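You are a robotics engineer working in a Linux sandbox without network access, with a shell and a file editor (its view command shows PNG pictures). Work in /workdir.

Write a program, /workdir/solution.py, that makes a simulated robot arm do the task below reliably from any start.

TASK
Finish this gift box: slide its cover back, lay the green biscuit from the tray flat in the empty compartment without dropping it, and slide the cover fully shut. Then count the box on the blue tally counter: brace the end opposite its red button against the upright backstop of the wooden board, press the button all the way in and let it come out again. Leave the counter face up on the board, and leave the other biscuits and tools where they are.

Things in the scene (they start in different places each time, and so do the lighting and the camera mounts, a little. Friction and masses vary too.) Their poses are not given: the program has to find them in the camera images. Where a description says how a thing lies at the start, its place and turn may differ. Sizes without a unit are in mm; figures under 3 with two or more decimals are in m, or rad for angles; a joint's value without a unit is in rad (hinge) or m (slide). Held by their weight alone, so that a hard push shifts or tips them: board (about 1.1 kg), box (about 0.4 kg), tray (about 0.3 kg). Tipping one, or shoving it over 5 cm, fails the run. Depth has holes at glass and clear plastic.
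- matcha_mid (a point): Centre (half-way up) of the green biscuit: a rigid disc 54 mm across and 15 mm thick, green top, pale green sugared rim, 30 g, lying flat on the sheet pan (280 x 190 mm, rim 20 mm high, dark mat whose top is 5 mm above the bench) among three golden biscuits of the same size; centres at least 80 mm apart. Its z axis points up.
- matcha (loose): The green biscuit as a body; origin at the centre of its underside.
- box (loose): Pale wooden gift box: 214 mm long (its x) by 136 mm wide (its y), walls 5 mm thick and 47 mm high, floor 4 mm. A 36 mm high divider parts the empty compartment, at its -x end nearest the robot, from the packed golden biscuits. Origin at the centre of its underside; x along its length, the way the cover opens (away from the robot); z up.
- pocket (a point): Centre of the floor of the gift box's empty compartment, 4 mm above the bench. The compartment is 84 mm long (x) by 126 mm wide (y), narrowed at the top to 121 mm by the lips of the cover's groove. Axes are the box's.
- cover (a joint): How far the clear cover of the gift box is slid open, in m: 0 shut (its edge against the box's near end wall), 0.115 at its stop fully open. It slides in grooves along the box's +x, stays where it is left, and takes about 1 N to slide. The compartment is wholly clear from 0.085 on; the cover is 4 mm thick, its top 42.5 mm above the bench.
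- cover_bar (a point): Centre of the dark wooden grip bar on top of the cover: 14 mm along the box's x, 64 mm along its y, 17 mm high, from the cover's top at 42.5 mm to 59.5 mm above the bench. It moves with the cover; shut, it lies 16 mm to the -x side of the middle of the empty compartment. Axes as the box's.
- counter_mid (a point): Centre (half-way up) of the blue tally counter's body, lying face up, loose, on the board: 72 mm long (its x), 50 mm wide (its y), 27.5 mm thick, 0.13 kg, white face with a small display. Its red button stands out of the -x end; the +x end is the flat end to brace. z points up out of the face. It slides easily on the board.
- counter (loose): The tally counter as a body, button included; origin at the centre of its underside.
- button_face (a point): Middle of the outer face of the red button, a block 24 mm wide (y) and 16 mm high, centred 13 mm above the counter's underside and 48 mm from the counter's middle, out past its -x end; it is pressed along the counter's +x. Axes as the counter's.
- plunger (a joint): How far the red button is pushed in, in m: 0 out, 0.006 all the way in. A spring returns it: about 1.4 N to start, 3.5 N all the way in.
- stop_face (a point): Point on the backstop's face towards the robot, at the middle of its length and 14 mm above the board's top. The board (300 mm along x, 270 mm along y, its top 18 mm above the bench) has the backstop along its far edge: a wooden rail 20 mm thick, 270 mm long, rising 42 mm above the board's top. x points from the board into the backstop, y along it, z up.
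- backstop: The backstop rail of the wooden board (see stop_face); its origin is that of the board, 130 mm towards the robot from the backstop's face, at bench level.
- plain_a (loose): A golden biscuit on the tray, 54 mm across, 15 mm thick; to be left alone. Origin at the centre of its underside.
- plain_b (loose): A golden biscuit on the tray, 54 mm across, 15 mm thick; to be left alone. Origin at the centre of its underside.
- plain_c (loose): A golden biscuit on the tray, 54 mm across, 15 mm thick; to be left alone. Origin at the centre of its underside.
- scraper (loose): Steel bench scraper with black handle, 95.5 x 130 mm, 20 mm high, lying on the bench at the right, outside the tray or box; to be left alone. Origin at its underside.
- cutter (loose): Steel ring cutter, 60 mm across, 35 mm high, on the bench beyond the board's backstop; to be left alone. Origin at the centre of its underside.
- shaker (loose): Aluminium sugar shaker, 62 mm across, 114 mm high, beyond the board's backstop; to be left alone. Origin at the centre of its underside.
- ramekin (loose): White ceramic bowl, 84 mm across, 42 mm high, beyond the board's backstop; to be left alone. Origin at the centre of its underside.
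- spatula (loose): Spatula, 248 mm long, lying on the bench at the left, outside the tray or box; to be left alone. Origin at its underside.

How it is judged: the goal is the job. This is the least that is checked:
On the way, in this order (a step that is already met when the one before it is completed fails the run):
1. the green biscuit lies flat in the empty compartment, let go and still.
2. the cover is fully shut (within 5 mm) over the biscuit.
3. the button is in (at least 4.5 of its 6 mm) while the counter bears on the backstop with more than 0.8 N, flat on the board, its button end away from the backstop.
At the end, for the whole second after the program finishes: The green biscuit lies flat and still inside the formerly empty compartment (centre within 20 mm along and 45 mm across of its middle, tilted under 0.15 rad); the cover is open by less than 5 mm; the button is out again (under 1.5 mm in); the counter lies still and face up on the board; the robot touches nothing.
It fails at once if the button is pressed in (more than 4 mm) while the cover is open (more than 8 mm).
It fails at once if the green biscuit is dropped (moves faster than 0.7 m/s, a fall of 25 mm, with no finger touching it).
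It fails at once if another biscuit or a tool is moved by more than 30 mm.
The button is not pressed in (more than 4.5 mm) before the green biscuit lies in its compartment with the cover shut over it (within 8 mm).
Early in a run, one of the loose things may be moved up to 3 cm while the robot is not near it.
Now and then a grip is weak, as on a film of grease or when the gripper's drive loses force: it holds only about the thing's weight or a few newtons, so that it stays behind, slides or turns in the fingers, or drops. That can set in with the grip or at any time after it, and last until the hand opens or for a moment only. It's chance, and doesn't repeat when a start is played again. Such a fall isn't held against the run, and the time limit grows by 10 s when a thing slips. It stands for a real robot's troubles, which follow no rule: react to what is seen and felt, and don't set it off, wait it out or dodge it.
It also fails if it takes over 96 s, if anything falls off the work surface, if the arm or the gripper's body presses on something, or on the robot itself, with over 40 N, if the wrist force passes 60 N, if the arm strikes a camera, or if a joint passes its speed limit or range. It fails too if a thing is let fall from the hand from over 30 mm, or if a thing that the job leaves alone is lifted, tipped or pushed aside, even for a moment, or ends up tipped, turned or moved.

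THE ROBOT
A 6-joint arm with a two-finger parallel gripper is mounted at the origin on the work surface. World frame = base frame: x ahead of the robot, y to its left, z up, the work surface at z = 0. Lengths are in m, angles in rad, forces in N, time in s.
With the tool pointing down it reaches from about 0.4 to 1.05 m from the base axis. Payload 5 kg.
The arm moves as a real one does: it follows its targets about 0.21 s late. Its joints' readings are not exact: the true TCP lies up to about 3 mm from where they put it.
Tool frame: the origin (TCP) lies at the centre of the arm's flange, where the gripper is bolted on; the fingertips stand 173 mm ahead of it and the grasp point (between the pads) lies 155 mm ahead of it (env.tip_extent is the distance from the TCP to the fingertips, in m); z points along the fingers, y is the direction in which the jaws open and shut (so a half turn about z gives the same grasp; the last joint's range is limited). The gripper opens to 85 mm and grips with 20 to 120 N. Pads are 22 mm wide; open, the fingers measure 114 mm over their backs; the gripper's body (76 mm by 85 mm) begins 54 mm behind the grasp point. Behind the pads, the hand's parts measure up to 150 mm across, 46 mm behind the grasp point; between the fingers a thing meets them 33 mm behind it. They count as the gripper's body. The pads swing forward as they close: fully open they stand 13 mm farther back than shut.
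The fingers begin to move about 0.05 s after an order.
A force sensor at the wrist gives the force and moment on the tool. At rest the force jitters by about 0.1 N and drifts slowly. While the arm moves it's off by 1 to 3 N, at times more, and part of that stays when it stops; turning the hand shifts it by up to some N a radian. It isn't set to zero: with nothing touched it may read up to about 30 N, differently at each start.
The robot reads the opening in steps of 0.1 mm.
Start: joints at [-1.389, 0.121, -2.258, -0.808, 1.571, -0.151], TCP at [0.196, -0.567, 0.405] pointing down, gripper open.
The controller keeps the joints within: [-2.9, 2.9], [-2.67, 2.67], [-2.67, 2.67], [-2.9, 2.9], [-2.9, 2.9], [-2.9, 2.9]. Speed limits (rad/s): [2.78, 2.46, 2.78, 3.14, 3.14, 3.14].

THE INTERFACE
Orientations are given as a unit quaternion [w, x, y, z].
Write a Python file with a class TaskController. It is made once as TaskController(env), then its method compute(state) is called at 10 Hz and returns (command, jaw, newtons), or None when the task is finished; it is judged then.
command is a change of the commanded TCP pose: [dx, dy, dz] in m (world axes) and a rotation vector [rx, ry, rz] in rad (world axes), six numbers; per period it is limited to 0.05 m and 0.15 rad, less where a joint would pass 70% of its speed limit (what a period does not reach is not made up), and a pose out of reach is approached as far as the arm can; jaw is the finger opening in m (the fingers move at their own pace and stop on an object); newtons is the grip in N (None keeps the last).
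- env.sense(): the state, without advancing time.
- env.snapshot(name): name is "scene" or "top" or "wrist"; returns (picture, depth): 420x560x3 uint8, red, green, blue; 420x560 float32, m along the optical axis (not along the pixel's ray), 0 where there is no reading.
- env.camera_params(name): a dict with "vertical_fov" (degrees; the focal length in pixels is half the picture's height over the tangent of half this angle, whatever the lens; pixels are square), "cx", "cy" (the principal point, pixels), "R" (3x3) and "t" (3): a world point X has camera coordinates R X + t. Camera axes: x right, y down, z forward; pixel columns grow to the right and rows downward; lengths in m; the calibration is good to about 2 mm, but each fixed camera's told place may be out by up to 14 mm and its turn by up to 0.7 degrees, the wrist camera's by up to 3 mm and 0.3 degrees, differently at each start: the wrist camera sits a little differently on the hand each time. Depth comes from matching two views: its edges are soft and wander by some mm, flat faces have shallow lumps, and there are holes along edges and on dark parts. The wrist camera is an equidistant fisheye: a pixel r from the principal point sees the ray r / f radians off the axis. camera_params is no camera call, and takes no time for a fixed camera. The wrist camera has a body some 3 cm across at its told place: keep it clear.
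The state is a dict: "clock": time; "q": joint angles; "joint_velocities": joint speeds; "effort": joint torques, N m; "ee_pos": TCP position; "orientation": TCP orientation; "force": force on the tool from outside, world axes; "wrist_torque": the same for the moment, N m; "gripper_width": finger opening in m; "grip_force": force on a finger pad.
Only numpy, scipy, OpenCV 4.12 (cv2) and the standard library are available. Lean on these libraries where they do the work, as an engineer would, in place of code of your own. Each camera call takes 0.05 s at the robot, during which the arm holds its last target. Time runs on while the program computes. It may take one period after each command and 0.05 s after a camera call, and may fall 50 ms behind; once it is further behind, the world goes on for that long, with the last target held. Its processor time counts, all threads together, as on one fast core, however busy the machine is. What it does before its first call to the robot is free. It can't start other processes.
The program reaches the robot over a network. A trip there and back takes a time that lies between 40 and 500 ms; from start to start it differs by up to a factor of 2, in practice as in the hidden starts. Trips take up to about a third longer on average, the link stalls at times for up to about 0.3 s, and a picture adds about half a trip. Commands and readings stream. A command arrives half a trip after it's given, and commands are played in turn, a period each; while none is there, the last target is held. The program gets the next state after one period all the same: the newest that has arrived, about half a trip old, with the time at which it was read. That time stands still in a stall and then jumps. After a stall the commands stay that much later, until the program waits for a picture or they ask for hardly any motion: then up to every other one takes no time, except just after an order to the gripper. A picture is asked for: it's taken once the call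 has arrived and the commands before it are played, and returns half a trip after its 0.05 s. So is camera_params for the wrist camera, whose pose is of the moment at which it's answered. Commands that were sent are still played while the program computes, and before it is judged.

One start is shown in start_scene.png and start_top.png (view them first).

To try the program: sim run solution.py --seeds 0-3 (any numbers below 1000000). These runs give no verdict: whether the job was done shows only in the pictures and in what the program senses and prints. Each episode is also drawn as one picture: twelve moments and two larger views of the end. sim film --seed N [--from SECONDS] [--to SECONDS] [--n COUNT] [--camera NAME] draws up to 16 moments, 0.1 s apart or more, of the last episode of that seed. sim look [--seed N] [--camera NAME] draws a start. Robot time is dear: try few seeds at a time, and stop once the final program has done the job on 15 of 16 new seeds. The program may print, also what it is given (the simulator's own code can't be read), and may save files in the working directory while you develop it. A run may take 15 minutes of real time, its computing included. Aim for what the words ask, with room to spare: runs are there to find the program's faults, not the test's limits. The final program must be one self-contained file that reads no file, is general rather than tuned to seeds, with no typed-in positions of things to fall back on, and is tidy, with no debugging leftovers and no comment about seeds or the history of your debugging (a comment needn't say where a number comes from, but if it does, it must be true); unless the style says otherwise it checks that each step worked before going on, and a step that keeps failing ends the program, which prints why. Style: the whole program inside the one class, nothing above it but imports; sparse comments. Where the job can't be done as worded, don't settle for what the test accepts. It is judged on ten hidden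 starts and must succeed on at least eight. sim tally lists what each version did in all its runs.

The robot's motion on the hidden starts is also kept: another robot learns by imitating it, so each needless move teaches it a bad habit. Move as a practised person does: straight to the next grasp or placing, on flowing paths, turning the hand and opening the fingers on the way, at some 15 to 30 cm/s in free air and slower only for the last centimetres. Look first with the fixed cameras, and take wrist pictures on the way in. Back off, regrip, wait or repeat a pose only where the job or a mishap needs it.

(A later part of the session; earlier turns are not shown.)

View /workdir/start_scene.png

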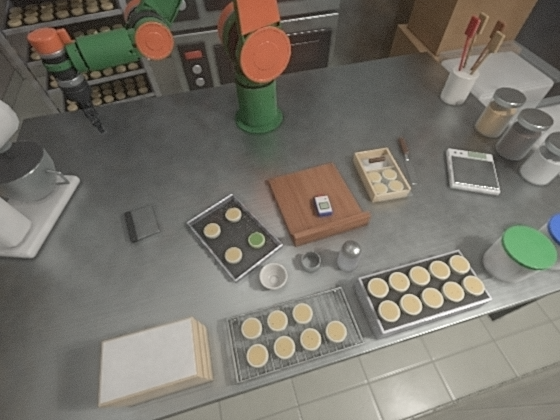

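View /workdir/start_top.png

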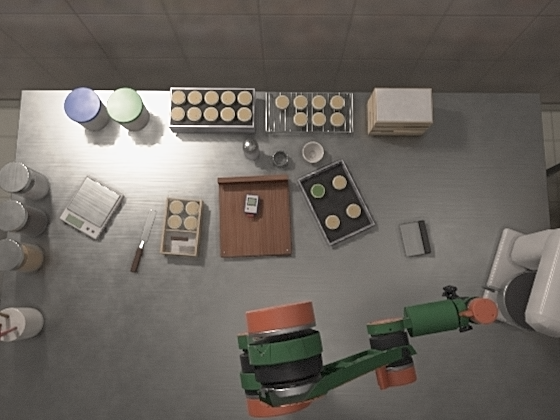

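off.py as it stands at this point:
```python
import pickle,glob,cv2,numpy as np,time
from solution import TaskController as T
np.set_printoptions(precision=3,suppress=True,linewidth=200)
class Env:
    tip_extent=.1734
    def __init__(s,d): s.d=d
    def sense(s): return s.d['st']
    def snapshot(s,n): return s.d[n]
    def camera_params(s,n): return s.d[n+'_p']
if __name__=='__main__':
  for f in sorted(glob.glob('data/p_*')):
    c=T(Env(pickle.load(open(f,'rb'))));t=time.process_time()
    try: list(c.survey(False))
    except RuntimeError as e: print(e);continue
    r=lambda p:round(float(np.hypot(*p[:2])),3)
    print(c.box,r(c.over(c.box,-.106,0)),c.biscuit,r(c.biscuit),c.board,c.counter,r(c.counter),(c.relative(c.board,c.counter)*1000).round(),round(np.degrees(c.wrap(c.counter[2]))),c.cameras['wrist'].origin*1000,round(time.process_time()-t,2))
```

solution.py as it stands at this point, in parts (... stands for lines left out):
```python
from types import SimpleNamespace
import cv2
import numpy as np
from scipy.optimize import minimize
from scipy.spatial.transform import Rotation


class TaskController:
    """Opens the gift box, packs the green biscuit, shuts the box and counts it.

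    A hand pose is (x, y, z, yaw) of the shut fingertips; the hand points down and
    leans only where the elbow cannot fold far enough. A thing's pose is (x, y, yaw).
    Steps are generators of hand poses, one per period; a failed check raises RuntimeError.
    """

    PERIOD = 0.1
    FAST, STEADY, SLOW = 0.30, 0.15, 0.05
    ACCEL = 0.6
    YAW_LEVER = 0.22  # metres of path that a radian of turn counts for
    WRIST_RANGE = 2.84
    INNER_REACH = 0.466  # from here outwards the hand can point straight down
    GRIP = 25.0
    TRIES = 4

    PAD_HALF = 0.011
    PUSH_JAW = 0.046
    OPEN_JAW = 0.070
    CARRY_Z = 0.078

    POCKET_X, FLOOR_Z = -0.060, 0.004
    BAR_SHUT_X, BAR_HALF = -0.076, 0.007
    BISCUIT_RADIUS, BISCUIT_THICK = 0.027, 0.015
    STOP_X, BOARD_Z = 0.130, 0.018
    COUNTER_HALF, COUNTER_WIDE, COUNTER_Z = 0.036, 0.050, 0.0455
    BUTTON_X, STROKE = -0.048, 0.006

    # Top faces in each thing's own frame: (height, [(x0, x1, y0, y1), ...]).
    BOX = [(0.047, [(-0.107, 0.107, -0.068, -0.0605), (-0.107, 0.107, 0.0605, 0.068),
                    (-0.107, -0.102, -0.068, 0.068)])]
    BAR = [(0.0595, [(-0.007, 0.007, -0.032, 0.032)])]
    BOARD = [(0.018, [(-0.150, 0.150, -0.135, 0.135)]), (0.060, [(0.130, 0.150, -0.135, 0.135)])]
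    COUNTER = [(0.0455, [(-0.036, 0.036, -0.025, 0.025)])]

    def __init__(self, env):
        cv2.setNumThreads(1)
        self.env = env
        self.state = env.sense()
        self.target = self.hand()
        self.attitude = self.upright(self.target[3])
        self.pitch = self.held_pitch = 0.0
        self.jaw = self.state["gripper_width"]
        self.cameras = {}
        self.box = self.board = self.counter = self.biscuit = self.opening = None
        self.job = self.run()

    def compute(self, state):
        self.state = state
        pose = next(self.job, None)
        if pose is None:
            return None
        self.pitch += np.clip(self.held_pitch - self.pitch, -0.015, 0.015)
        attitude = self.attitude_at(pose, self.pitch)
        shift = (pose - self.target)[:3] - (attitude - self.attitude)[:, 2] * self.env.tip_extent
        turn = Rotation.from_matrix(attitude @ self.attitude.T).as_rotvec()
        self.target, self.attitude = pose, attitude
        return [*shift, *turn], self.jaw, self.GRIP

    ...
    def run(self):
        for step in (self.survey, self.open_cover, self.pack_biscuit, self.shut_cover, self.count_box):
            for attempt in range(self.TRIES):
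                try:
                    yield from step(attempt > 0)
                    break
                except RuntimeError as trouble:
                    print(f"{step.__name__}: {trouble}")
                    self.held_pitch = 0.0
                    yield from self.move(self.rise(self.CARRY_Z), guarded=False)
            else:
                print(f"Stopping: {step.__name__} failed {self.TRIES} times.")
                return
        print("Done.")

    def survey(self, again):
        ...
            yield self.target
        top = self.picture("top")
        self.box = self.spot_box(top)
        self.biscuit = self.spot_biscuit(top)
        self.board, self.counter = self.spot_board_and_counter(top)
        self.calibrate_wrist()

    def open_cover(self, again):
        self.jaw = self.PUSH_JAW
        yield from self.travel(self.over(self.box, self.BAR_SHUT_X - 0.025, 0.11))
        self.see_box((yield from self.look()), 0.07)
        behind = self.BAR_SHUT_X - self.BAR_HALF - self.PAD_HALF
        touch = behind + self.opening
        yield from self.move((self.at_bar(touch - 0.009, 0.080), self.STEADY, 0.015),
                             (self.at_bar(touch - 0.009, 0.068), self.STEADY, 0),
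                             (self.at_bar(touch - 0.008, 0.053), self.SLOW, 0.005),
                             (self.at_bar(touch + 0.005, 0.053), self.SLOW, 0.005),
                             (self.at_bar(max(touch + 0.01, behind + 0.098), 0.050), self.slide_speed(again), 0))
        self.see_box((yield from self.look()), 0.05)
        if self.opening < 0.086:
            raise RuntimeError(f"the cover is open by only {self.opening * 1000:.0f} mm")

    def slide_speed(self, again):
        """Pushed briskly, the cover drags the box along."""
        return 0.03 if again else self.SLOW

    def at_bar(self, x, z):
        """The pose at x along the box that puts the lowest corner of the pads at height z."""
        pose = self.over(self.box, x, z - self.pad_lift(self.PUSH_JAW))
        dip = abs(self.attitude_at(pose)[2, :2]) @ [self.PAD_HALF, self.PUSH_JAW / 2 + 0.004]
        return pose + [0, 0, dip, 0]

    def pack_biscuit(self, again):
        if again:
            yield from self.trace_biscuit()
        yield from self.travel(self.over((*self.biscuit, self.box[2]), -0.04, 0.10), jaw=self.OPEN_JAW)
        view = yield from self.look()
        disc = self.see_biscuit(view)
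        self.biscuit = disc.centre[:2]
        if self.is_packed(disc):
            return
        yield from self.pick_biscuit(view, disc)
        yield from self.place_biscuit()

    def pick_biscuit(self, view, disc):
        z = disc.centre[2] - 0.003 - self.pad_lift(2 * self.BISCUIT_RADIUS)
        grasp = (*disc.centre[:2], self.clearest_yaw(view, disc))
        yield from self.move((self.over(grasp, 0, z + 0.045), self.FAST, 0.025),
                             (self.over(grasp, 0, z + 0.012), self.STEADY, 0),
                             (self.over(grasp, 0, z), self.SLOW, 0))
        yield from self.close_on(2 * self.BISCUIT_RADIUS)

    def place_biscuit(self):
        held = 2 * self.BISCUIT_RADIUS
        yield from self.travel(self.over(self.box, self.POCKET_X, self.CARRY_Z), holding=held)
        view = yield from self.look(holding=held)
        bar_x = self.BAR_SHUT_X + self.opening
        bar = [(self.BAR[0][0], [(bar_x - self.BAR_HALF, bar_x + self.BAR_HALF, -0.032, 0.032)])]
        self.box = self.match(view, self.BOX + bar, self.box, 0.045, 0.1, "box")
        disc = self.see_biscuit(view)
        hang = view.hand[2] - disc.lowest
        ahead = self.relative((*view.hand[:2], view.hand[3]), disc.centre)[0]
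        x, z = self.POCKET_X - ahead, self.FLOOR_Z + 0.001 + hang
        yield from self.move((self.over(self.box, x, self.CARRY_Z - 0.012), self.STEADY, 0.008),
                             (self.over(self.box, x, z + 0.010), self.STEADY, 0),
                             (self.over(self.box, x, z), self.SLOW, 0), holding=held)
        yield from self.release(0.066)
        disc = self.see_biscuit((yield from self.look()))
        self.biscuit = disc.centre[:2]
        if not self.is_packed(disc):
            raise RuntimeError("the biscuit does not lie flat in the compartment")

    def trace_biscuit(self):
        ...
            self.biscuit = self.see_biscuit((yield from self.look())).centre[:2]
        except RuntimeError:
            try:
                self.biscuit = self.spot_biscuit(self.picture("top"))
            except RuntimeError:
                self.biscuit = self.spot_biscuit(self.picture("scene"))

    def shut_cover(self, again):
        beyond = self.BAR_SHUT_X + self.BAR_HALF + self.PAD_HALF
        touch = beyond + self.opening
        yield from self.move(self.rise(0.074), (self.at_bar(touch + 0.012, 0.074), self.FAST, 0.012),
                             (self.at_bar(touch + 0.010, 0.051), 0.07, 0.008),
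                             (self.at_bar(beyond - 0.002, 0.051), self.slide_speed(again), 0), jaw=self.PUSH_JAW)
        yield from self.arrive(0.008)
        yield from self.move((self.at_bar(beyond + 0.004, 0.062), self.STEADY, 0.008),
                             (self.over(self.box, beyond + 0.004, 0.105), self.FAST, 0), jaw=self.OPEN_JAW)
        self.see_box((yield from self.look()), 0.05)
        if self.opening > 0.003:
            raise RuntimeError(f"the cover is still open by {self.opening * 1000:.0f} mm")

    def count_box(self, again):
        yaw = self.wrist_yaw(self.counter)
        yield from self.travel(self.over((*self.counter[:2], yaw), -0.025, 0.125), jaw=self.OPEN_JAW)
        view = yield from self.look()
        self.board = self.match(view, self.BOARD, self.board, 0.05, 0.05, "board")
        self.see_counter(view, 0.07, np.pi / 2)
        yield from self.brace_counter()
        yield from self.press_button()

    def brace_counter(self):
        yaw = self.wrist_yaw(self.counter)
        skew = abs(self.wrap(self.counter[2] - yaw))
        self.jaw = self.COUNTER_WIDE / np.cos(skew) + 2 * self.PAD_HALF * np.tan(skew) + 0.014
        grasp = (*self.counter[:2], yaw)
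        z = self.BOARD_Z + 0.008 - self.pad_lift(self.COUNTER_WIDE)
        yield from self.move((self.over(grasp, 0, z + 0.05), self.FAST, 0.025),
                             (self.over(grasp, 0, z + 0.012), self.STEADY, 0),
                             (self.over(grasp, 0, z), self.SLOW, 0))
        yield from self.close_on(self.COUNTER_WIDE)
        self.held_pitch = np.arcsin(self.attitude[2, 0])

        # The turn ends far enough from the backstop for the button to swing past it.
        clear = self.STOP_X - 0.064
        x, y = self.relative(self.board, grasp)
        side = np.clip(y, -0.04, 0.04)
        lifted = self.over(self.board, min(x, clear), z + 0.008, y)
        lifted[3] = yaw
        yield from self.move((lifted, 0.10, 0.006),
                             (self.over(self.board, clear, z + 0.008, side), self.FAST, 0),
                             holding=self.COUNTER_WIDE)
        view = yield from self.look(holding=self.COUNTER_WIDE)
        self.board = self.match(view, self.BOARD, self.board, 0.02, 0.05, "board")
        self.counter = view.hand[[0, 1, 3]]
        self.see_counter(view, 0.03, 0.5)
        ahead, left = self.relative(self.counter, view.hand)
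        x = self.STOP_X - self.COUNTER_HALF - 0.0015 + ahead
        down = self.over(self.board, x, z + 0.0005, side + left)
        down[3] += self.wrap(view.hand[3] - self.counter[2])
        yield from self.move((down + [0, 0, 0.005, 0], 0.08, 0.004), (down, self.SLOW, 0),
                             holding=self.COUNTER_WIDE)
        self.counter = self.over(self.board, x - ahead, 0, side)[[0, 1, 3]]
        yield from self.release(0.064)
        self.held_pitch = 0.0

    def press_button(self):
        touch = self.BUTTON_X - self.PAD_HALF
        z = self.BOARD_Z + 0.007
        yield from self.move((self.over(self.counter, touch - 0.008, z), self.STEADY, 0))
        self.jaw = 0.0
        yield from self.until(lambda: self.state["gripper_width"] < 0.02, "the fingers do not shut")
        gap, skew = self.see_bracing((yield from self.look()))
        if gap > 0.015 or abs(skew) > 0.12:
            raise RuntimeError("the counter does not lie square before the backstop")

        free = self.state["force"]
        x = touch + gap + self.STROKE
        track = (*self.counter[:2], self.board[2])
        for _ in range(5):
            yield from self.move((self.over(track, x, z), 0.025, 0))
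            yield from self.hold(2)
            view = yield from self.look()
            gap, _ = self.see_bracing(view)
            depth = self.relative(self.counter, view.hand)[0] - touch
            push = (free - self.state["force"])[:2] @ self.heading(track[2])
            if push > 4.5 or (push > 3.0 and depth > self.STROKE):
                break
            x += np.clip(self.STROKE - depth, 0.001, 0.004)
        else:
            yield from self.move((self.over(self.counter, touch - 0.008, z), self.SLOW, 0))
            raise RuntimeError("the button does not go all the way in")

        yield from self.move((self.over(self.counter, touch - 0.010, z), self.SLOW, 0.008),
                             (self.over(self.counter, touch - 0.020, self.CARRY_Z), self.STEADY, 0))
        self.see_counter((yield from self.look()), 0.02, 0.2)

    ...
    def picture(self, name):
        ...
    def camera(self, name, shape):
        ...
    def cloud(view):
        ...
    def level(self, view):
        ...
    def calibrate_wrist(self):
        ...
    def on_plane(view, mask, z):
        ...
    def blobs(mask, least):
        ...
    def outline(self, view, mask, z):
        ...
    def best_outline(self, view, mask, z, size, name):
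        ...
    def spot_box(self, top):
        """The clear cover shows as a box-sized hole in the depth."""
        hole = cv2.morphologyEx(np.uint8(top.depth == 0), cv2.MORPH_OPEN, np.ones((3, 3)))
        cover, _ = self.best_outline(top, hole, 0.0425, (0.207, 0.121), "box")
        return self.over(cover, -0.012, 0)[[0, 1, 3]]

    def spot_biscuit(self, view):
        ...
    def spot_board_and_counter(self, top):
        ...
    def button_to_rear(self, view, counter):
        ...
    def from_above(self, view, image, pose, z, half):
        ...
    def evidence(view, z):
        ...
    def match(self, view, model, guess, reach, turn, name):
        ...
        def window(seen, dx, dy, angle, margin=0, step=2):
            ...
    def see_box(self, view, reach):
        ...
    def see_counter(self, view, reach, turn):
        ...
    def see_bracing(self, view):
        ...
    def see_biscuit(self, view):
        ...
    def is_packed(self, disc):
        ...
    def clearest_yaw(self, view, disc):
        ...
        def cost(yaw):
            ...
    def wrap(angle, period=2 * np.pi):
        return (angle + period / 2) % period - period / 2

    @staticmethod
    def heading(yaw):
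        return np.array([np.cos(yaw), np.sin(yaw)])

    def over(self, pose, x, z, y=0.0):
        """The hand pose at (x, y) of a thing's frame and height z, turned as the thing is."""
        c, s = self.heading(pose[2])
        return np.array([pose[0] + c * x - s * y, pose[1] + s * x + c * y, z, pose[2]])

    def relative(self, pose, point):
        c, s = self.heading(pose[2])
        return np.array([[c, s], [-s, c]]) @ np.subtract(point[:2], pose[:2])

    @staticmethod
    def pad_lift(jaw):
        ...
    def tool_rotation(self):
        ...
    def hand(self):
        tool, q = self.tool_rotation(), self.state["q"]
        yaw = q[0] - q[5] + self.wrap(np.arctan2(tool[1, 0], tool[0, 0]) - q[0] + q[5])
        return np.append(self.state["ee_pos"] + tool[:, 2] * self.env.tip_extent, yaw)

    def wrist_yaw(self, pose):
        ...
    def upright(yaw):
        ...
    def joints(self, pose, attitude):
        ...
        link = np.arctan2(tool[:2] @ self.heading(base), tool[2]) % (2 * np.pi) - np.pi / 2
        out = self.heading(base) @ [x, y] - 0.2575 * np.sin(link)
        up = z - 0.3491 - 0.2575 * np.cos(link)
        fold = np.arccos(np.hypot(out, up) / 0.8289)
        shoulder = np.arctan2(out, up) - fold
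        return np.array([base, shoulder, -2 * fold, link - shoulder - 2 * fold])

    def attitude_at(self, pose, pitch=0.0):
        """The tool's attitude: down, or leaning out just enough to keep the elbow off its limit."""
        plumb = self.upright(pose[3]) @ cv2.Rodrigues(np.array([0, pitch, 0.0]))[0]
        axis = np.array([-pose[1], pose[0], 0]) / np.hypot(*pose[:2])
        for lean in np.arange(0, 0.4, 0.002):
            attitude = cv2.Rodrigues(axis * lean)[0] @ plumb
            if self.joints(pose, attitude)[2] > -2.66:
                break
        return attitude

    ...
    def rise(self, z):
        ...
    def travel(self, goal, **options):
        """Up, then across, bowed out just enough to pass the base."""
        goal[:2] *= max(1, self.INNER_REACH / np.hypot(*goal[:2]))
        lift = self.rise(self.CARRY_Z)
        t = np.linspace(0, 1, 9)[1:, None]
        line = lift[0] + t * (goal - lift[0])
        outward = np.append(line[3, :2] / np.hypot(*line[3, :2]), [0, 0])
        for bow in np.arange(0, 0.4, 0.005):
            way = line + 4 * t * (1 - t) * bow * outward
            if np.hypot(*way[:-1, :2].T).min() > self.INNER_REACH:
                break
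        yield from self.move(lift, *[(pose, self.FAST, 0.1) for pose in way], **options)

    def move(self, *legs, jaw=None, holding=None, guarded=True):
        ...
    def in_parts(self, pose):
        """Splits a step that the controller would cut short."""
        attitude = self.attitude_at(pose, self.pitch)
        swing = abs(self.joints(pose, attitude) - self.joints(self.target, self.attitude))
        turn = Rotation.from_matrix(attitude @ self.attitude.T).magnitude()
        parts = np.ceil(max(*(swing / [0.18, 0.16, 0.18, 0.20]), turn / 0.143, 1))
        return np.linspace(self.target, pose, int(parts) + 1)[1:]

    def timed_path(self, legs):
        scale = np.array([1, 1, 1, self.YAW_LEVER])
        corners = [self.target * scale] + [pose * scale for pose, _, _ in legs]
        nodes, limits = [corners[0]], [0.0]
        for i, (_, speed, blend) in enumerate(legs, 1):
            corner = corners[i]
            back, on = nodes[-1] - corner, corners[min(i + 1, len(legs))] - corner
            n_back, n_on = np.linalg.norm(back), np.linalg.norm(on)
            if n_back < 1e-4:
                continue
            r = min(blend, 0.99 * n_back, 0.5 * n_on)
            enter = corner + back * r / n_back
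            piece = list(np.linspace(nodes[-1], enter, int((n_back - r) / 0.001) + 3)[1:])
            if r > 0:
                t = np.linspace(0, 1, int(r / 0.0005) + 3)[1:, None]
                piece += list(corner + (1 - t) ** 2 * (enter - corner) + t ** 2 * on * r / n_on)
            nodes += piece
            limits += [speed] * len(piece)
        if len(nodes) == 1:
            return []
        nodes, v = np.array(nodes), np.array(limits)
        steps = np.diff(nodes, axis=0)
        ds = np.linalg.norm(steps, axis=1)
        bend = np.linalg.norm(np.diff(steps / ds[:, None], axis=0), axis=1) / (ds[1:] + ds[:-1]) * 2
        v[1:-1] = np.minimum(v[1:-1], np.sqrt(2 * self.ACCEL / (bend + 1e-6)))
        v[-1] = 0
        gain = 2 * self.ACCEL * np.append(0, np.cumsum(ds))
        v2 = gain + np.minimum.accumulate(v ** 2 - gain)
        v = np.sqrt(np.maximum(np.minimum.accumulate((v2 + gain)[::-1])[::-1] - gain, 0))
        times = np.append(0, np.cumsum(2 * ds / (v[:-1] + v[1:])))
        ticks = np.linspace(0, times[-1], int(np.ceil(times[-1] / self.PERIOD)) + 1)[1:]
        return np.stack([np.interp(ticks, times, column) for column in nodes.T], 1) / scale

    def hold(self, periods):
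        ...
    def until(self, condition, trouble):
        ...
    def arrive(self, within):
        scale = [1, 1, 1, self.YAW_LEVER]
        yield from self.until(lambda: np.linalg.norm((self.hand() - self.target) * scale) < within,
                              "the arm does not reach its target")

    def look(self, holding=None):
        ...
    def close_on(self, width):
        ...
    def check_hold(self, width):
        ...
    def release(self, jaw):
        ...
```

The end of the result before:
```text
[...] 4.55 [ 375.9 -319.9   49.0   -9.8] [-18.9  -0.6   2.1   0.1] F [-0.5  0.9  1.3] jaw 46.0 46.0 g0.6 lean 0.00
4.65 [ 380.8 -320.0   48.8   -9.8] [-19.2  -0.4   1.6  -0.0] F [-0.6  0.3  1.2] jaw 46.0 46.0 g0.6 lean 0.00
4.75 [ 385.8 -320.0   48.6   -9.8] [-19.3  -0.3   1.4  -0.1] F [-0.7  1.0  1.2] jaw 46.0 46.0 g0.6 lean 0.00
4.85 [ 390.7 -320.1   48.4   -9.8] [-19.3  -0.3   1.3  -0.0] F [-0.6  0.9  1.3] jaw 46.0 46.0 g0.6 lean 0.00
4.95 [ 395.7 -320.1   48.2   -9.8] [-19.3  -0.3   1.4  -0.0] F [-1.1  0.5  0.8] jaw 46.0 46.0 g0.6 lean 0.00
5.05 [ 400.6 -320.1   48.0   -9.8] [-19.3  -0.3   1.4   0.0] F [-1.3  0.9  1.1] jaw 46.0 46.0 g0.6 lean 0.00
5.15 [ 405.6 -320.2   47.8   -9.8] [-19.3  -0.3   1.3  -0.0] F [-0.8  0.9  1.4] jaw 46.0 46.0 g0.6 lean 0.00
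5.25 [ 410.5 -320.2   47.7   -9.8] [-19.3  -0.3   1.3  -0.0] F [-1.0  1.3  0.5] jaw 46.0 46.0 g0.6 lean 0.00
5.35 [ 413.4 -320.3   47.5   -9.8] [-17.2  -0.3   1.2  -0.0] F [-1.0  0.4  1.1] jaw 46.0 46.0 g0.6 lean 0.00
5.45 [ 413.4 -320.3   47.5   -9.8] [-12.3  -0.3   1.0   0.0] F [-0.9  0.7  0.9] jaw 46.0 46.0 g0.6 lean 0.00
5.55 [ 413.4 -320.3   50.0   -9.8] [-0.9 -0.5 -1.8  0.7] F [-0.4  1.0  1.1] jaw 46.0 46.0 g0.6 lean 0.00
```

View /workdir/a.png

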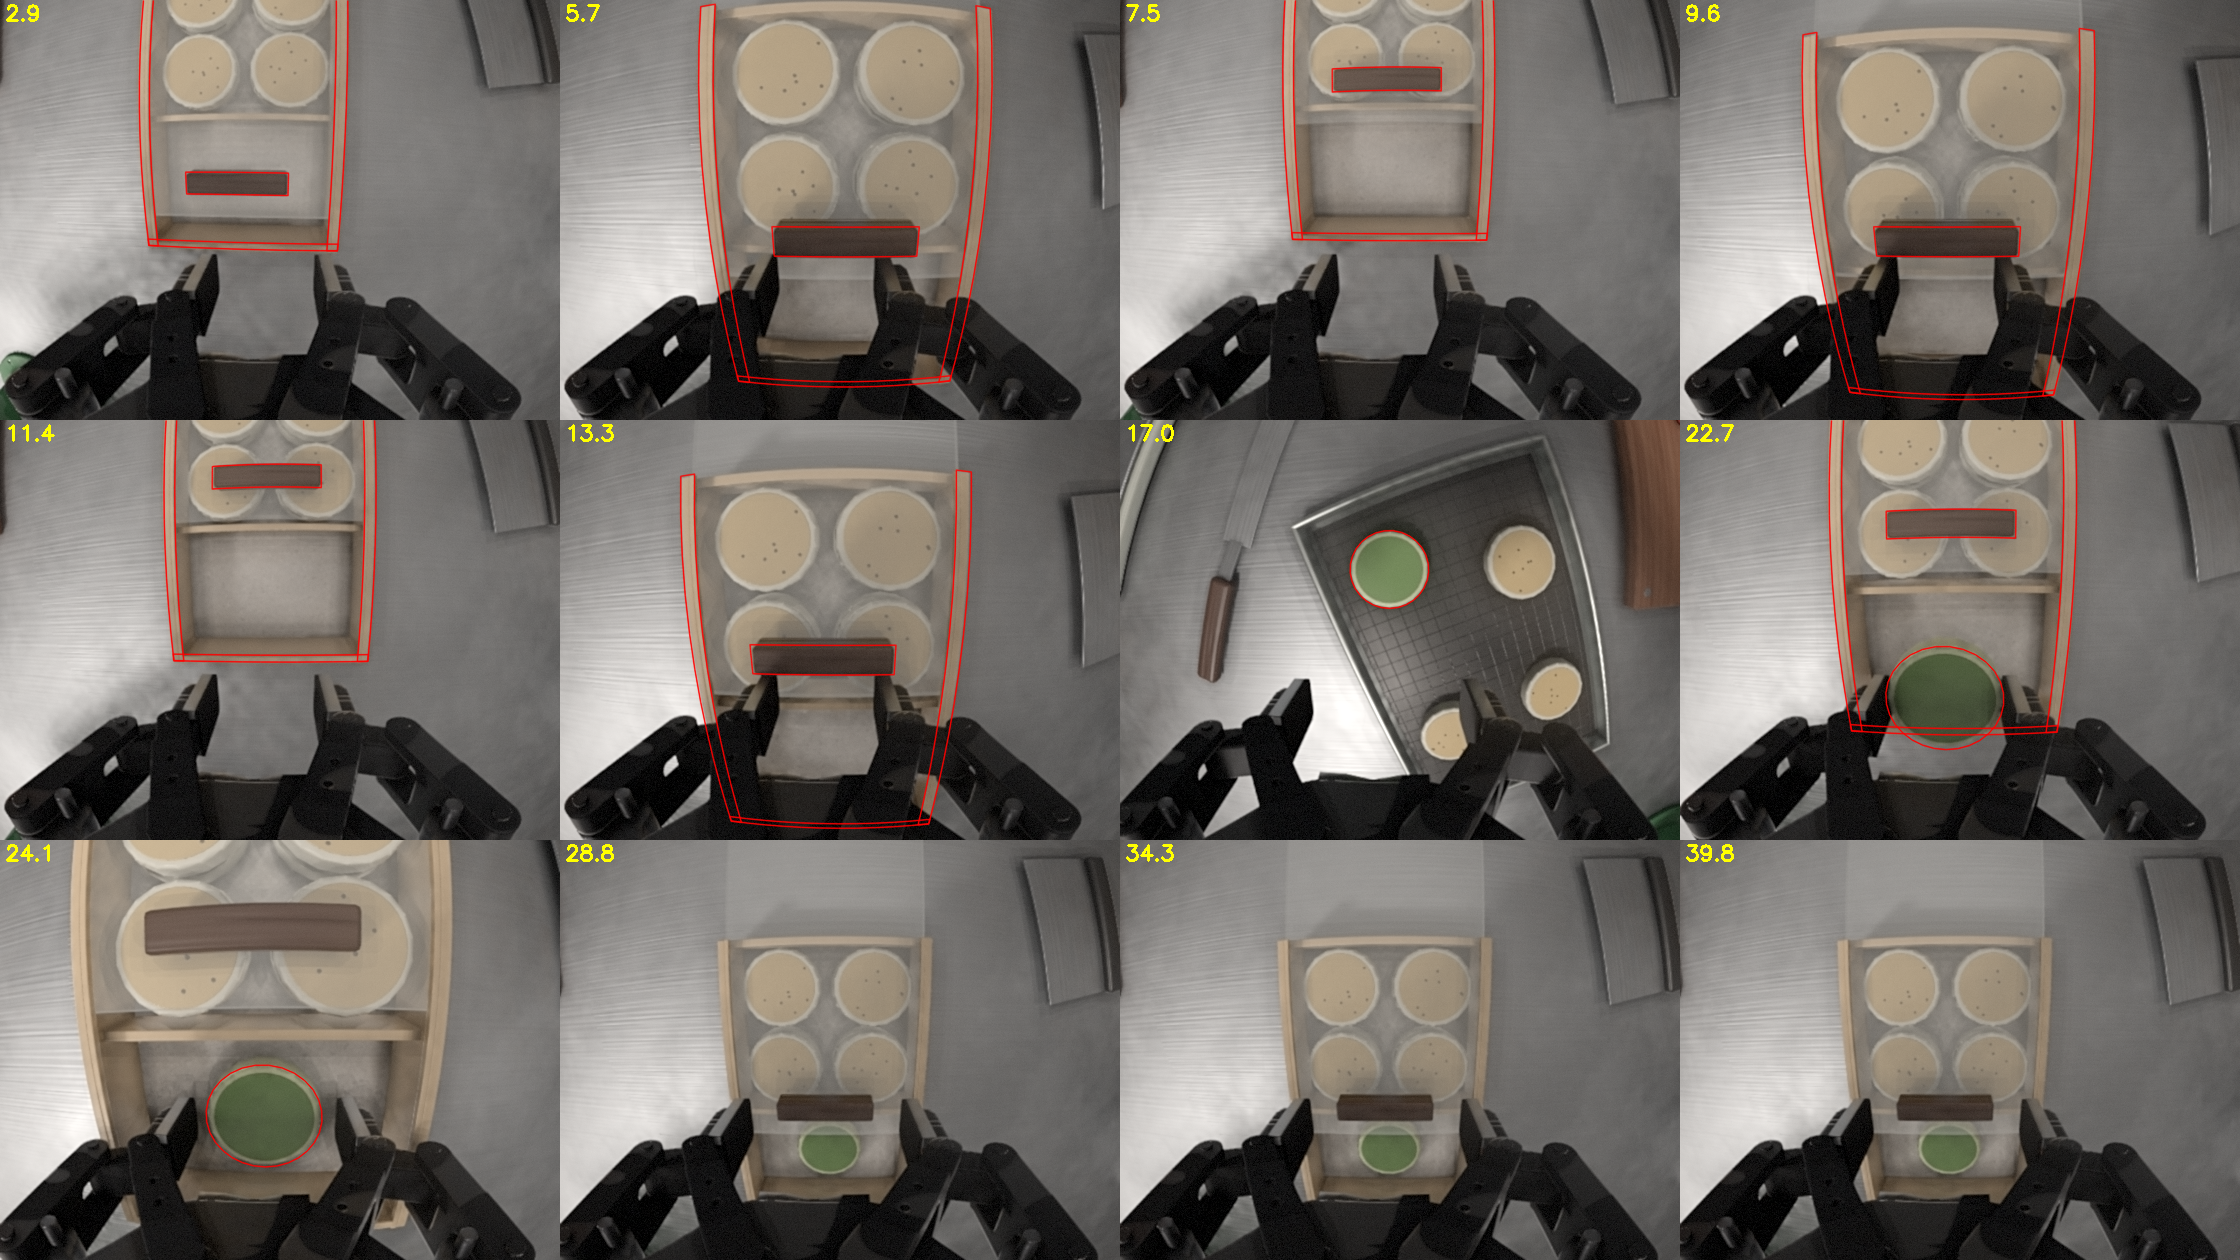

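```bash
cd /workdir; python3 -c "
import pickle,glob
for f in sorted(glob.glob('data/e_*')): print([(v.tag,round(v.st['clock'],2)) for v in pickle.load(open(f,'rb'))[1]])
"; sim film --seed 1 --from 2.6 --to 4.1 --n 16 --camera top
```

```text
[('start', 0.15), ('top', 0.42), ('box', 3.08), ('box2', 4.86), ('bis', 8.64), ('cnt', 11.22), ('stop', 13.21), ('top2', 13.49)]
[('start', 0.11), ('top', 0.3), ('box', 4.79), ('box2', 6.47), ('bis', 10.17), ('cnt', 12.67), ('stop', 14.17), ('top2', 14.35)]
[('start', 0.14), ('top', 0.42), ('box', 4.91), ('box2', 6.68), ('bis', 10.37), ('cnt', 13.05), ('stop', 14.62), ('top2', 14.89)]
[('start', 0.14), ('top', 0.41), ('box', 5.27), ('box2', 7.04), ('bis', 11.21), ('cnt', 13.98), ('stop', 15.67), ('top2', 15.93)]
picture: /workdir/pics/part_0_1.png
```

View /workdir/pics/part_0_1.png

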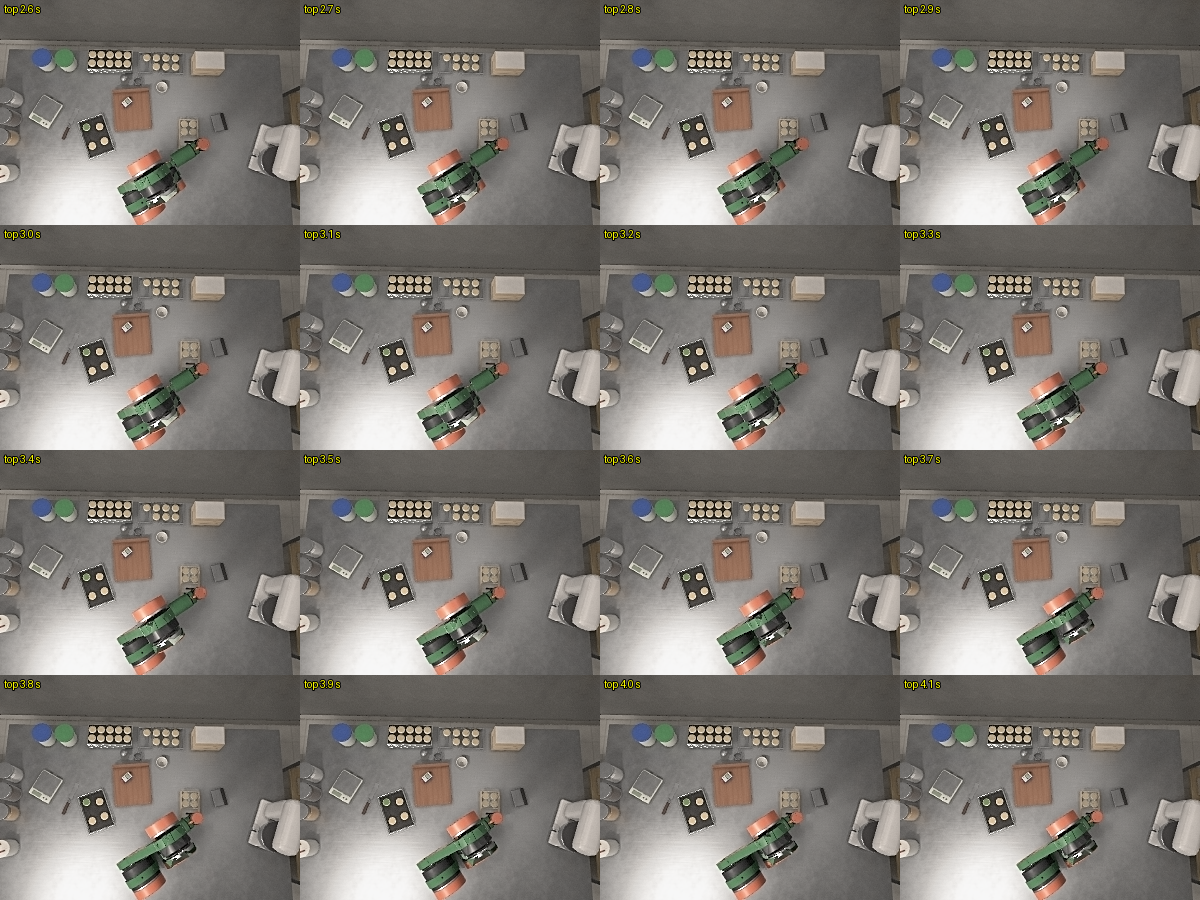

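```bash
cd /workdir; cat > e4.py <<'E'
exec(open('ed.py').read())
rep('''    A hand pose is (x, y, z, yaw) of the shut fingertips; the hand points down and
    leans only where the elbow cannot fold far enough. A thing's pose is (x, y, yaw).
''','''    A hand pose is (x, y, z, yaw, pitch) of the shut fingertips, pitch 0 pointing down;
    near the base a lean is added for the elbow's sake. A thing's pose is (x, y, yaw).
''')
rep("    YAW_LEVER = 0.22  # metres of path that a radian of turn counts for\n","    SCALE = np.array([1, 1, 1, 0.22, 0.22])  # metres of path per unit of each pose coordinate\n")
rep("    PUSH_JAW = 0.046\n","    PUSH_JAW, PUSH_PITCH = 0.046, 0.33\n")
rep("    BAR_SHUT_X, BAR_HALF = -0.076, 0.007\n","    BAR_SHUT_X, BAR_HALF, BAR_Z = -0.076, 0.007, 0.0595\n")
rep("        self.pitch = self.held_pitch = 0.0\n","")
rep("        self.pitch += np.clip(self.held_pitch - self.pitch, -0.015, 0.015)\n","")
s=s.replace("self.attitude_at(pose, self.pitch)","self.attitude_at(pose)")
rep("                    self.held_pitch = 0.0\n","")
rep('''        for step in (self.survey, self.open_cover, self.pack_biscuit, self.shut_cover, self.count_box):
''','''        for step in (self.survey, self.open_cover, self.pack_biscuit, self.shut_cover,
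                     self.count_box, self.check_counter):
''')
between("    def open_cover(","    def pack_biscuit",'''    def open_cover(self, again):
        self.jaw = self.PUSH_JAW
        yield from self.travel(self.at_bar(self.opening - 0.005, 1, 0.078))
        self.see_box((yield from self.look()), 0.07)
        yield from self.slide_cover(0.102, 1, again)
        if self.opening < 0.086:
            raise RuntimeError(f"the cover is open by only {self.opening * 1000:.0f} mm")

    def shut_cover(self, again):
        if again:
            self.see_box((yield from self.look()), 0.09)
        above = self.at_bar(self.opening + 0.010, -1, 0.074)
        yield from self.slide_cover(-0.003, -1, again, self.rise(0.074), (above, self.FAST, 0.012))
        if self.opening > 0.003:
            raise RuntimeError(f"the cover is still open by {self.opening * 1000:.0f} mm")

    def slide_cover(self, goal, way, again, *approach):
        """Pushes the bar with slanting, slowly sinking pads. That presses the box
        onto the bench, whose grip on it is otherwise no firmer than the cover's."""
        start = self.opening - way * 0.009
        end = self.at_bar(goal, way, 0.0475)
        yield from self.move(*approach, (self.at_bar(start, way, 0.066), self.STEADY, 0.006),
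                             (self.at_bar(start, way, 0.052), self.SLOW, 0.006),
                             (end, 0.035 if again else 0.07, 0), jaw=self.PUSH_JAW)
        yield from self.arrive(0.008)
        x = self.relative(self.box, end)[0] - way * 0.008
        yield from self.move((self.at_bar(goal - way * 0.005, way, 0.064), self.STEADY, 0.01),
                             (self.outside(self.over(self.box, x, 0.105)), self.FAST, 0), jaw=self.OPEN_JAW)
        self.see_box((yield from self.look()), 0.06)

    def at_bar(self, opening, way, z):
        """The pose for pushing along way (1 or -1) with the cover at that opening, lowest pad corner at z."""
        edge = self.over(self.box, self.BAR_SHUT_X + opening - way * self.BAR_HALF, self.BAR_Z)
        pose = self.over(edge[[0, 1, 3]], -way * self.PAD_HALF, z, pitch=-way * self.PUSH_PITCH)
        along = np.append(self.heading(self.box[2]), 0)
        for _ in range(2):
            tool = self.attitude_at(pose)
            dip = abs(tool[2]) @ [self.PAD_HALF, self.PUSH_JAW / 2 + 0.004, -self.pad_lift(self.PUSH_JAW)]
            pose[2] = min(z, self.BAR_Z) + dip
            pose[:3] += along * (tool[:, 0] @ (edge - pose)[:3] - way * self.PAD_HALF) / (tool[:, 0] @ along)
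        pose[2] = z + dip
        return pose

''')
between("    def shut_cover(self, again):\n        beyond","    def count_box","")
rep("self.box = self.board = self.counter = self.biscuit = self.opening = None","self.box = self.board = self.counter = self.biscuit = None\n        self.opening = 0.0")
rep("self.travel(self.over((*self.biscuit, self.box[2]), -0.04, 0.10), jaw=self.OPEN_JAW)","self.travel(self.outside(self.over((*self.biscuit, self.box[2]), -0.04, 0.10)))")
rep("self.travel(self.over((*self.counter[:2], yaw), -0.025, 0.125), jaw=self.OPEN_JAW)","self.travel(self.outside(self.over((*self.counter[:2], yaw), -0.025, 0.125)), jaw=self.OPEN_JAW)")
rep("        self.held_pitch = np.arcsin(self.attitude[2, 0])\n","        pitch = np.arcsin(self.attitude[2, 0])\n")
rep("(self.over(self.board, clear, z + 0.008, side), self.FAST, 0)","(self.over(self.board, clear, z + 0.008, side, pitch), self.FAST, 0)")
rep("z + 0.0005, side + left)","z + 0.0005, side + left, pitch)")
rep("[0, 0, 0.005, 0]","[0, 0, 0.005, 0, 0]")
rep("        self.held_pitch = 0.0\n","")
rep('''        self.see_counter((yield from self.look()), 0.02, 0.2)
''','''
    def check_counter(self, again):
        view = yield from self.look()
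        self.see_counter(view, 0.02, 0.2)
        button = self.match(view, self.BUTTON, self.counter, 0.006, 0, "button")
        if self.relative(self.counter, button)[0] > self.STROKE / 2:
            raise RuntimeError("the button has not come out again")
''')
rep("0.025)])]\n\n","0.025)])]\n    BUTTON = [(0.039, [(-0.048, -0.036, -0.012, 0.012)])]\n\n")
rep("BAR = [(0.0595,","BAR = [(BAR_Z,")
rep("self.BAR[0][0]","self.BAR_Z")
rep("def over(self, pose, x, z, y=0.0):","def over(self, pose, x, z, y=0.0, pitch=0.0):")
rep("z, pose[2]])\n","z, pose[2], pitch])\n")
rep('''    def relative(''','''    def outside(self, pose):
        stretch = max(1, self.INNER_REACH / np.hypot(*pose[:2]))
        return pose * [stretch, stretch, 1, 1, 1]

    def relative(''')
rep("self.env.tip_extent, yaw)","self.env.tip_extent, [yaw, np.arcsin(tool[2, 0])])")
rep("def attitude_at(self, pose, pitch=0.0):","def attitude_at(self, pose):")
rep("np.array([0, pitch, 0.0])","np.array([0, pose[4], 0])")
rep("The tool's attitude: down, or leaning out just","The tool's attitude, leaning out just")
rep("        goal[:2] *= max(1, self.INNER_REACH / np.hypot(*goal[:2]))\n","")
rep("np.hypot(*line[3, :2]), [0, 0])","np.hypot(*line[3, :2]), [0, 0, 0])\n        least = min(self.INNER_REACH, np.hypot(*goal[:2]), np.hypot(*self.target[:2])) - 0.002")
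rep(".min() > self.INNER_REACH:",".min() > least:")
rep("        scale = np.array([1, 1, 1, self.YAW_LEVER])\n","")
rep("[self.target * scale] + [pose * scale","[self.target * self.SCALE] + [pose * self.SCALE")
rep("1) / scale","1) / self.SCALE")
between("        scale = [1, 1, 1, self.YAW","    def look(",'''        def error():
            turn = Rotation.from_matrix(self.tool_rotation() @ self.attitude.T).magnitude()
            return np.hypot(np.linalg.norm((self.hand() - self.target)[:3]), turn * self.SCALE[3])

        yield from self.until(lambda: error() < within, "the arm does not reach its target")

''')
rep("        return self.over(cover, -0.012, 0)[[0, 1, 3]]","        return self.over(cover, -0.008, 0)[[0, 1, 3]]")
open('solution.py','w').write(s)
E
python3 e4.py; cat > t4.py <<'E'
# kinematic dry run of the cover moves over box positions: look for jumps the controller would clip
from off import *
from scipy.spatial.transform import Rotation as Ro
d=pickle.load(open(sorted(glob.glob('data/p_*'))[0],'rb'))
for box in [(.404,-.32,0),(.39,-.31,-.14),(.39,.31,.14),(.46,-.22,0),(.45,.22,0),(.43,-.33,0),(.6,.4,0)]:
    c=T(Env(d));c.box=np.array(box)
    def nop(*a,**k):
        return;yield
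    c.arrive=nop;c.look=nop;c.see_box=lambda *a:None
    def job():
        yield from c.travel(c.at_bar(-0.005, 1, 0.078))
        yield from c.slide_cover(.102,1,False)
        yield from c.move((c.over(c.box,-.06,.078),.2,0),(c.over(c.box,-.06,.007),.15,0))
        c.opening=.1
        yield from c.slide_cover(-.003,-1,False,c.rise(.074),(c.at_bar(.11,-1,.074),.3,.012))
    c.job=job();Q=[];W=[];L=[]
    while (r:=c.compute(d['st'])) is not None:
        Q.append(c.joints(c.target,c.attitude));W.append(np.linalg.norm(r[0][3:]));L.append(np.arcsin(c.attitude[2,0])-c.target[4])
    print(box,round(np.hypot(*c.over(box,-.06,0)[:2]),3),len(Q),abs(np.diff(Q,axis=0)).max(0),max(W),np.min(Q,0),np.round(np.min(L),2))
E
python3 t4.py
```

```text
(0.404, -0.32, 0) 0.47 105 [0.046 0.143 0.048 0.22 ] 0.09158473306552843 [-1.387  0.1   -2.66  -2.15 ] -0.1
(0.39, -0.31, -0.14) 0.448 107 [0.047 0.281 0.052 0.431] 0.164 [-1.387  0.079 -2.66  -2.277] -0.26
(0.39, 0.31, 0.14) 0.448 132 [0.065 0.499 0.055 0.779] 0.2801633119196588 [-1.384  0.072 -2.66  -2.48 ] -0.23
(0.46, -0.22, 0) 0.457 110 [0.056 0.357 0.055 0.549] 0.20800000000000005 [-1.386  0.049 -2.66  -2.341] -0.25
(0.45, 0.22, 0) 0.448 127 [0.063 0.529 0.057 0.823] 0.2966402475607031 [-1.384  0.063 -2.66  -2.512] -0.26
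(0.43, -0.33, 0) 0.496 105 [0.045 0.117 0.049 0.168] 0.08690758479230182 [-1.386  0.109 -2.624 -2.076] -0.0
(0.6, 0.4, 0) 0.672 127 [0.058 0.075 0.062 0.158] 0.07936568222590624 [-1.385 -0.058 -2.537 -1.759] -0.0
```

```bash
cd /workdir; cat > e5.py <<'E'
exec(open('ed.py').read())
rep('''        along = np.append(self.heading(self.box[2]), 0)
''','''        if way < 0:  # near the base the elbow has no room for a slant towards it
            pose[4] *= np.clip((np.hypot(*pose[:2]) - self.INNER_REACH) / 0.035, 0, 1)
        along = np.append(self.heading(self.box[2]), 0)
''')
open('solution.py','w').write(s)
E
python3 e5.py; python3 t4.py;  cat solution.py hook.py > dev.py; sim run dev.py --seeds 0-1
```

```text
(0.404, -0.32, 0) 0.47 105 [0.046 0.089 0.048 0.1  ] 0.09158473306552843 [-1.387  0.1   -2.639 -1.947] -0.0
(0.39, -0.31, -0.14) 0.448 106 [0.047 0.113 0.052 0.151] 0.08234175643025479 [-1.387  0.079 -2.66  -2.051] -0.05
(0.39, 0.31, 0.14) 0.448 130 [0.065 0.113 0.055 0.161] 0.0793656822259062 [-1.384  0.072 -2.66  -2.138] -0.05
(0.46, -0.22, 0) 0.457 109 [0.056 0.077 0.055 0.112] 0.07936568222590619 [-1.386  0.049 -2.66  -2.045] -0.02
(0.45, 0.22, 0) 0.448 125 [0.063 0.11  0.057 0.151] 0.07936568222590619 [-1.384  0.063 -2.66  -2.142] -0.05
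(0.43, -0.33, 0) 0.496 105 [0.045 0.109 0.049 0.157] 0.08690758479230182 [-1.386  0.109 -2.621 -1.996] -0.0
(0.6, 0.4, 0) 0.672 127 [0.058 0.075 0.062 0.158] 0.07936568222590624 [-1.385 -0.058 -2.537 -1.759] -0.0
seed 0: ran (47.28 s, 0.82 s of it while the program computed)
  peaks (forces smoothed over 0.04 s; joint_speed as a share of its limit): {'wrist_N': 18.08, 'joint_speed': 0.43}
  printed:
    5.3 box [433.2 429.  -96.5] open 15.0
    8.8 box [447.2 428.5 -94.8] open 88.0
    12.6 disc [ 560.5 -405.6   13.1] tilt 0.003 low 5.5 inbox [ 191.7 -819.6] hand z 100.6
    18.4 disc [386.9 431.9  83.8] tilt 0.003 low 76.2 inbox [-59.4  -2.4] hand z 78.3
    19.9 disc [386.8 434.4  12.2] tilt 0.003 low 4.6 inbox [-59.7   0.1] hand z 8.7
    24.6 box [444.2 427.8 -94.7] open -0.8
    28.4 counter [ 605.2   20.3 3152.3] board [574.  -57.7 -98.5] inhand [27.9 -3. ] F [ 3.7  4.1 -8.9]
    count_box: the wrist camera does not see the counter
    34.9 counter [ 651.8  -26.6 -131.7] board [572.  -56.  -92.2] inhand [32.6 -0.8] F [ 1.8  5.  -9.4]
    count_box: the wrist camera does not see the counter
    38.9 counter [654.2 -27.  -51.1] board [572.4 -55.4 -94.3] inhand [36.2  0.3] F [ 1.5  4.8 -9.1]
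    count_box: the wrist camera does not see the counter
    42.9 counter [ 651.7  -27.5 -101.9] board [572.3 -55.3 -94.8] inhand [33.3 -0.2] F [ 1.5  5.2 -9.2]
    count_box: the wrist camera does not see the counter
    Stopping: count_box failed 4 times.
    /workdir/data/r_1799223273028.pkl
seed 1: ran (52.81 s, 1.17 s of it while the program computed)
  peaks (forces smoothed over 0.04 s; joint_speed as a share of its limit): {'wrist_N': 19.04, 'joint_speed': 0.41}
  printed:
    2.9 box [ 409.8 -320.1  -11.3] open 18.0
    6.3 box [ 424.8 -322.3  -11.3] open 87.2
    9.9 disc [447.  419.7  12.8] tilt 0.002 low 5.3 inbox [ 13.9 742.1] hand z 100.5
    15.6 disc [ 364.9 -320.7   83.9] tilt 0.001 low 76.4 inbox [-58.9   1.7] hand z 78.5
    17.1 disc [ 364.4 -323.1   12. ] tilt 0.001 low 4.4 inbox [-59.4  -0.7] hand z 9.0
    shut_cover: the wrist camera does not see the box
    22.0 box [ 411.8 -322.7   -4.2] open 10.0
    25.3 box [ 409.8 -320.6   -4.1] open -0.0
    28.1 counter [ 633.4  130.4 -824.8] board [581.2  92.9  87.7] inhand [32.6  9.7] F [ 1.3 -5.  -2.2]
    count_box: the wrist camera does not see the counter
    33.0 counter [660.5 130.9 145.5] board [579.4  91.5  96.7] inhand [40.4 -1.1] F [ 0.9 -4.1 -2. ]
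    count_box: the wrist camera does not see the counter
    37.0 counter [649.4 129.6 221.2] board [579.4  92.1  91.3] inhand [30.4  0.5] F [ 1.  -4.5 -2. ]
    39.6 counter [646.9 128.2 104.7] board [581.4  92.3  91. ] inhand [ 4.  -0.9] F [ 1.6 -4.1 -0.9]
    42.1 counter [664.7 130.9  91. ] board [581.4  92.3  91. ] inhand [60.8  0.4] F [ 1.1 -4.2 -1.9]
    42.1   gap 6.6 skew -0.001
    43.3 counter [675.7 131.9  91. ] board [580.6  91.3  91.6] inhand [57.7  0.8] F [-1.2 -4.6 -1.6]
    43.3   gap -2.5 skew -0.001
    44.0 counter [681.7 132.5  91. ] board [582.5  91.5  91.7] inhand [59.5  0.3] F [-0.8 -4.7 -1.8]
    44.0   gap -2.2 skew 0.011
    44.8 counter [686.1 132.5  67.9] board [588.4  92.7  80.5] inhand [59.9 -0. ] F [-0.6 -4.8 -2.4]
    44.8   gap -2.6 skew -0.013
    45.5 counter [690.1 132.7  66.5] board [592.4  93.   80.5] inhand [59.9 -0.1] F [-0.4 -4.5 -1.8]
    45.5   gap -2.7 skew -0.002
    46.3 counter [694.1 133.   65. ] board [595.8  94.1  68.9] inhand [59.8 -0.2] F [-0.9 -4.8 -1.6]
    46.3   gap -2.7 skew -0.004
    count_box: the button does not go all the way in
    48.4 counter [692.1 132.8  66.7] board [599.4  95.4  58.7] inhand [24.4  0.3] F [ 1.1 -4.2 -2.1]
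    count_box: the wrist camera does not see the counter
    Stopping: count_box failed 4 times.
    /workdir/data/r_1799223296200.pkl
seed 0 drawn, picture: /workdir/pics/film_34_0.png
seed 1 drawn, picture: /workdir/pics/film_34_1.png
2 run
```

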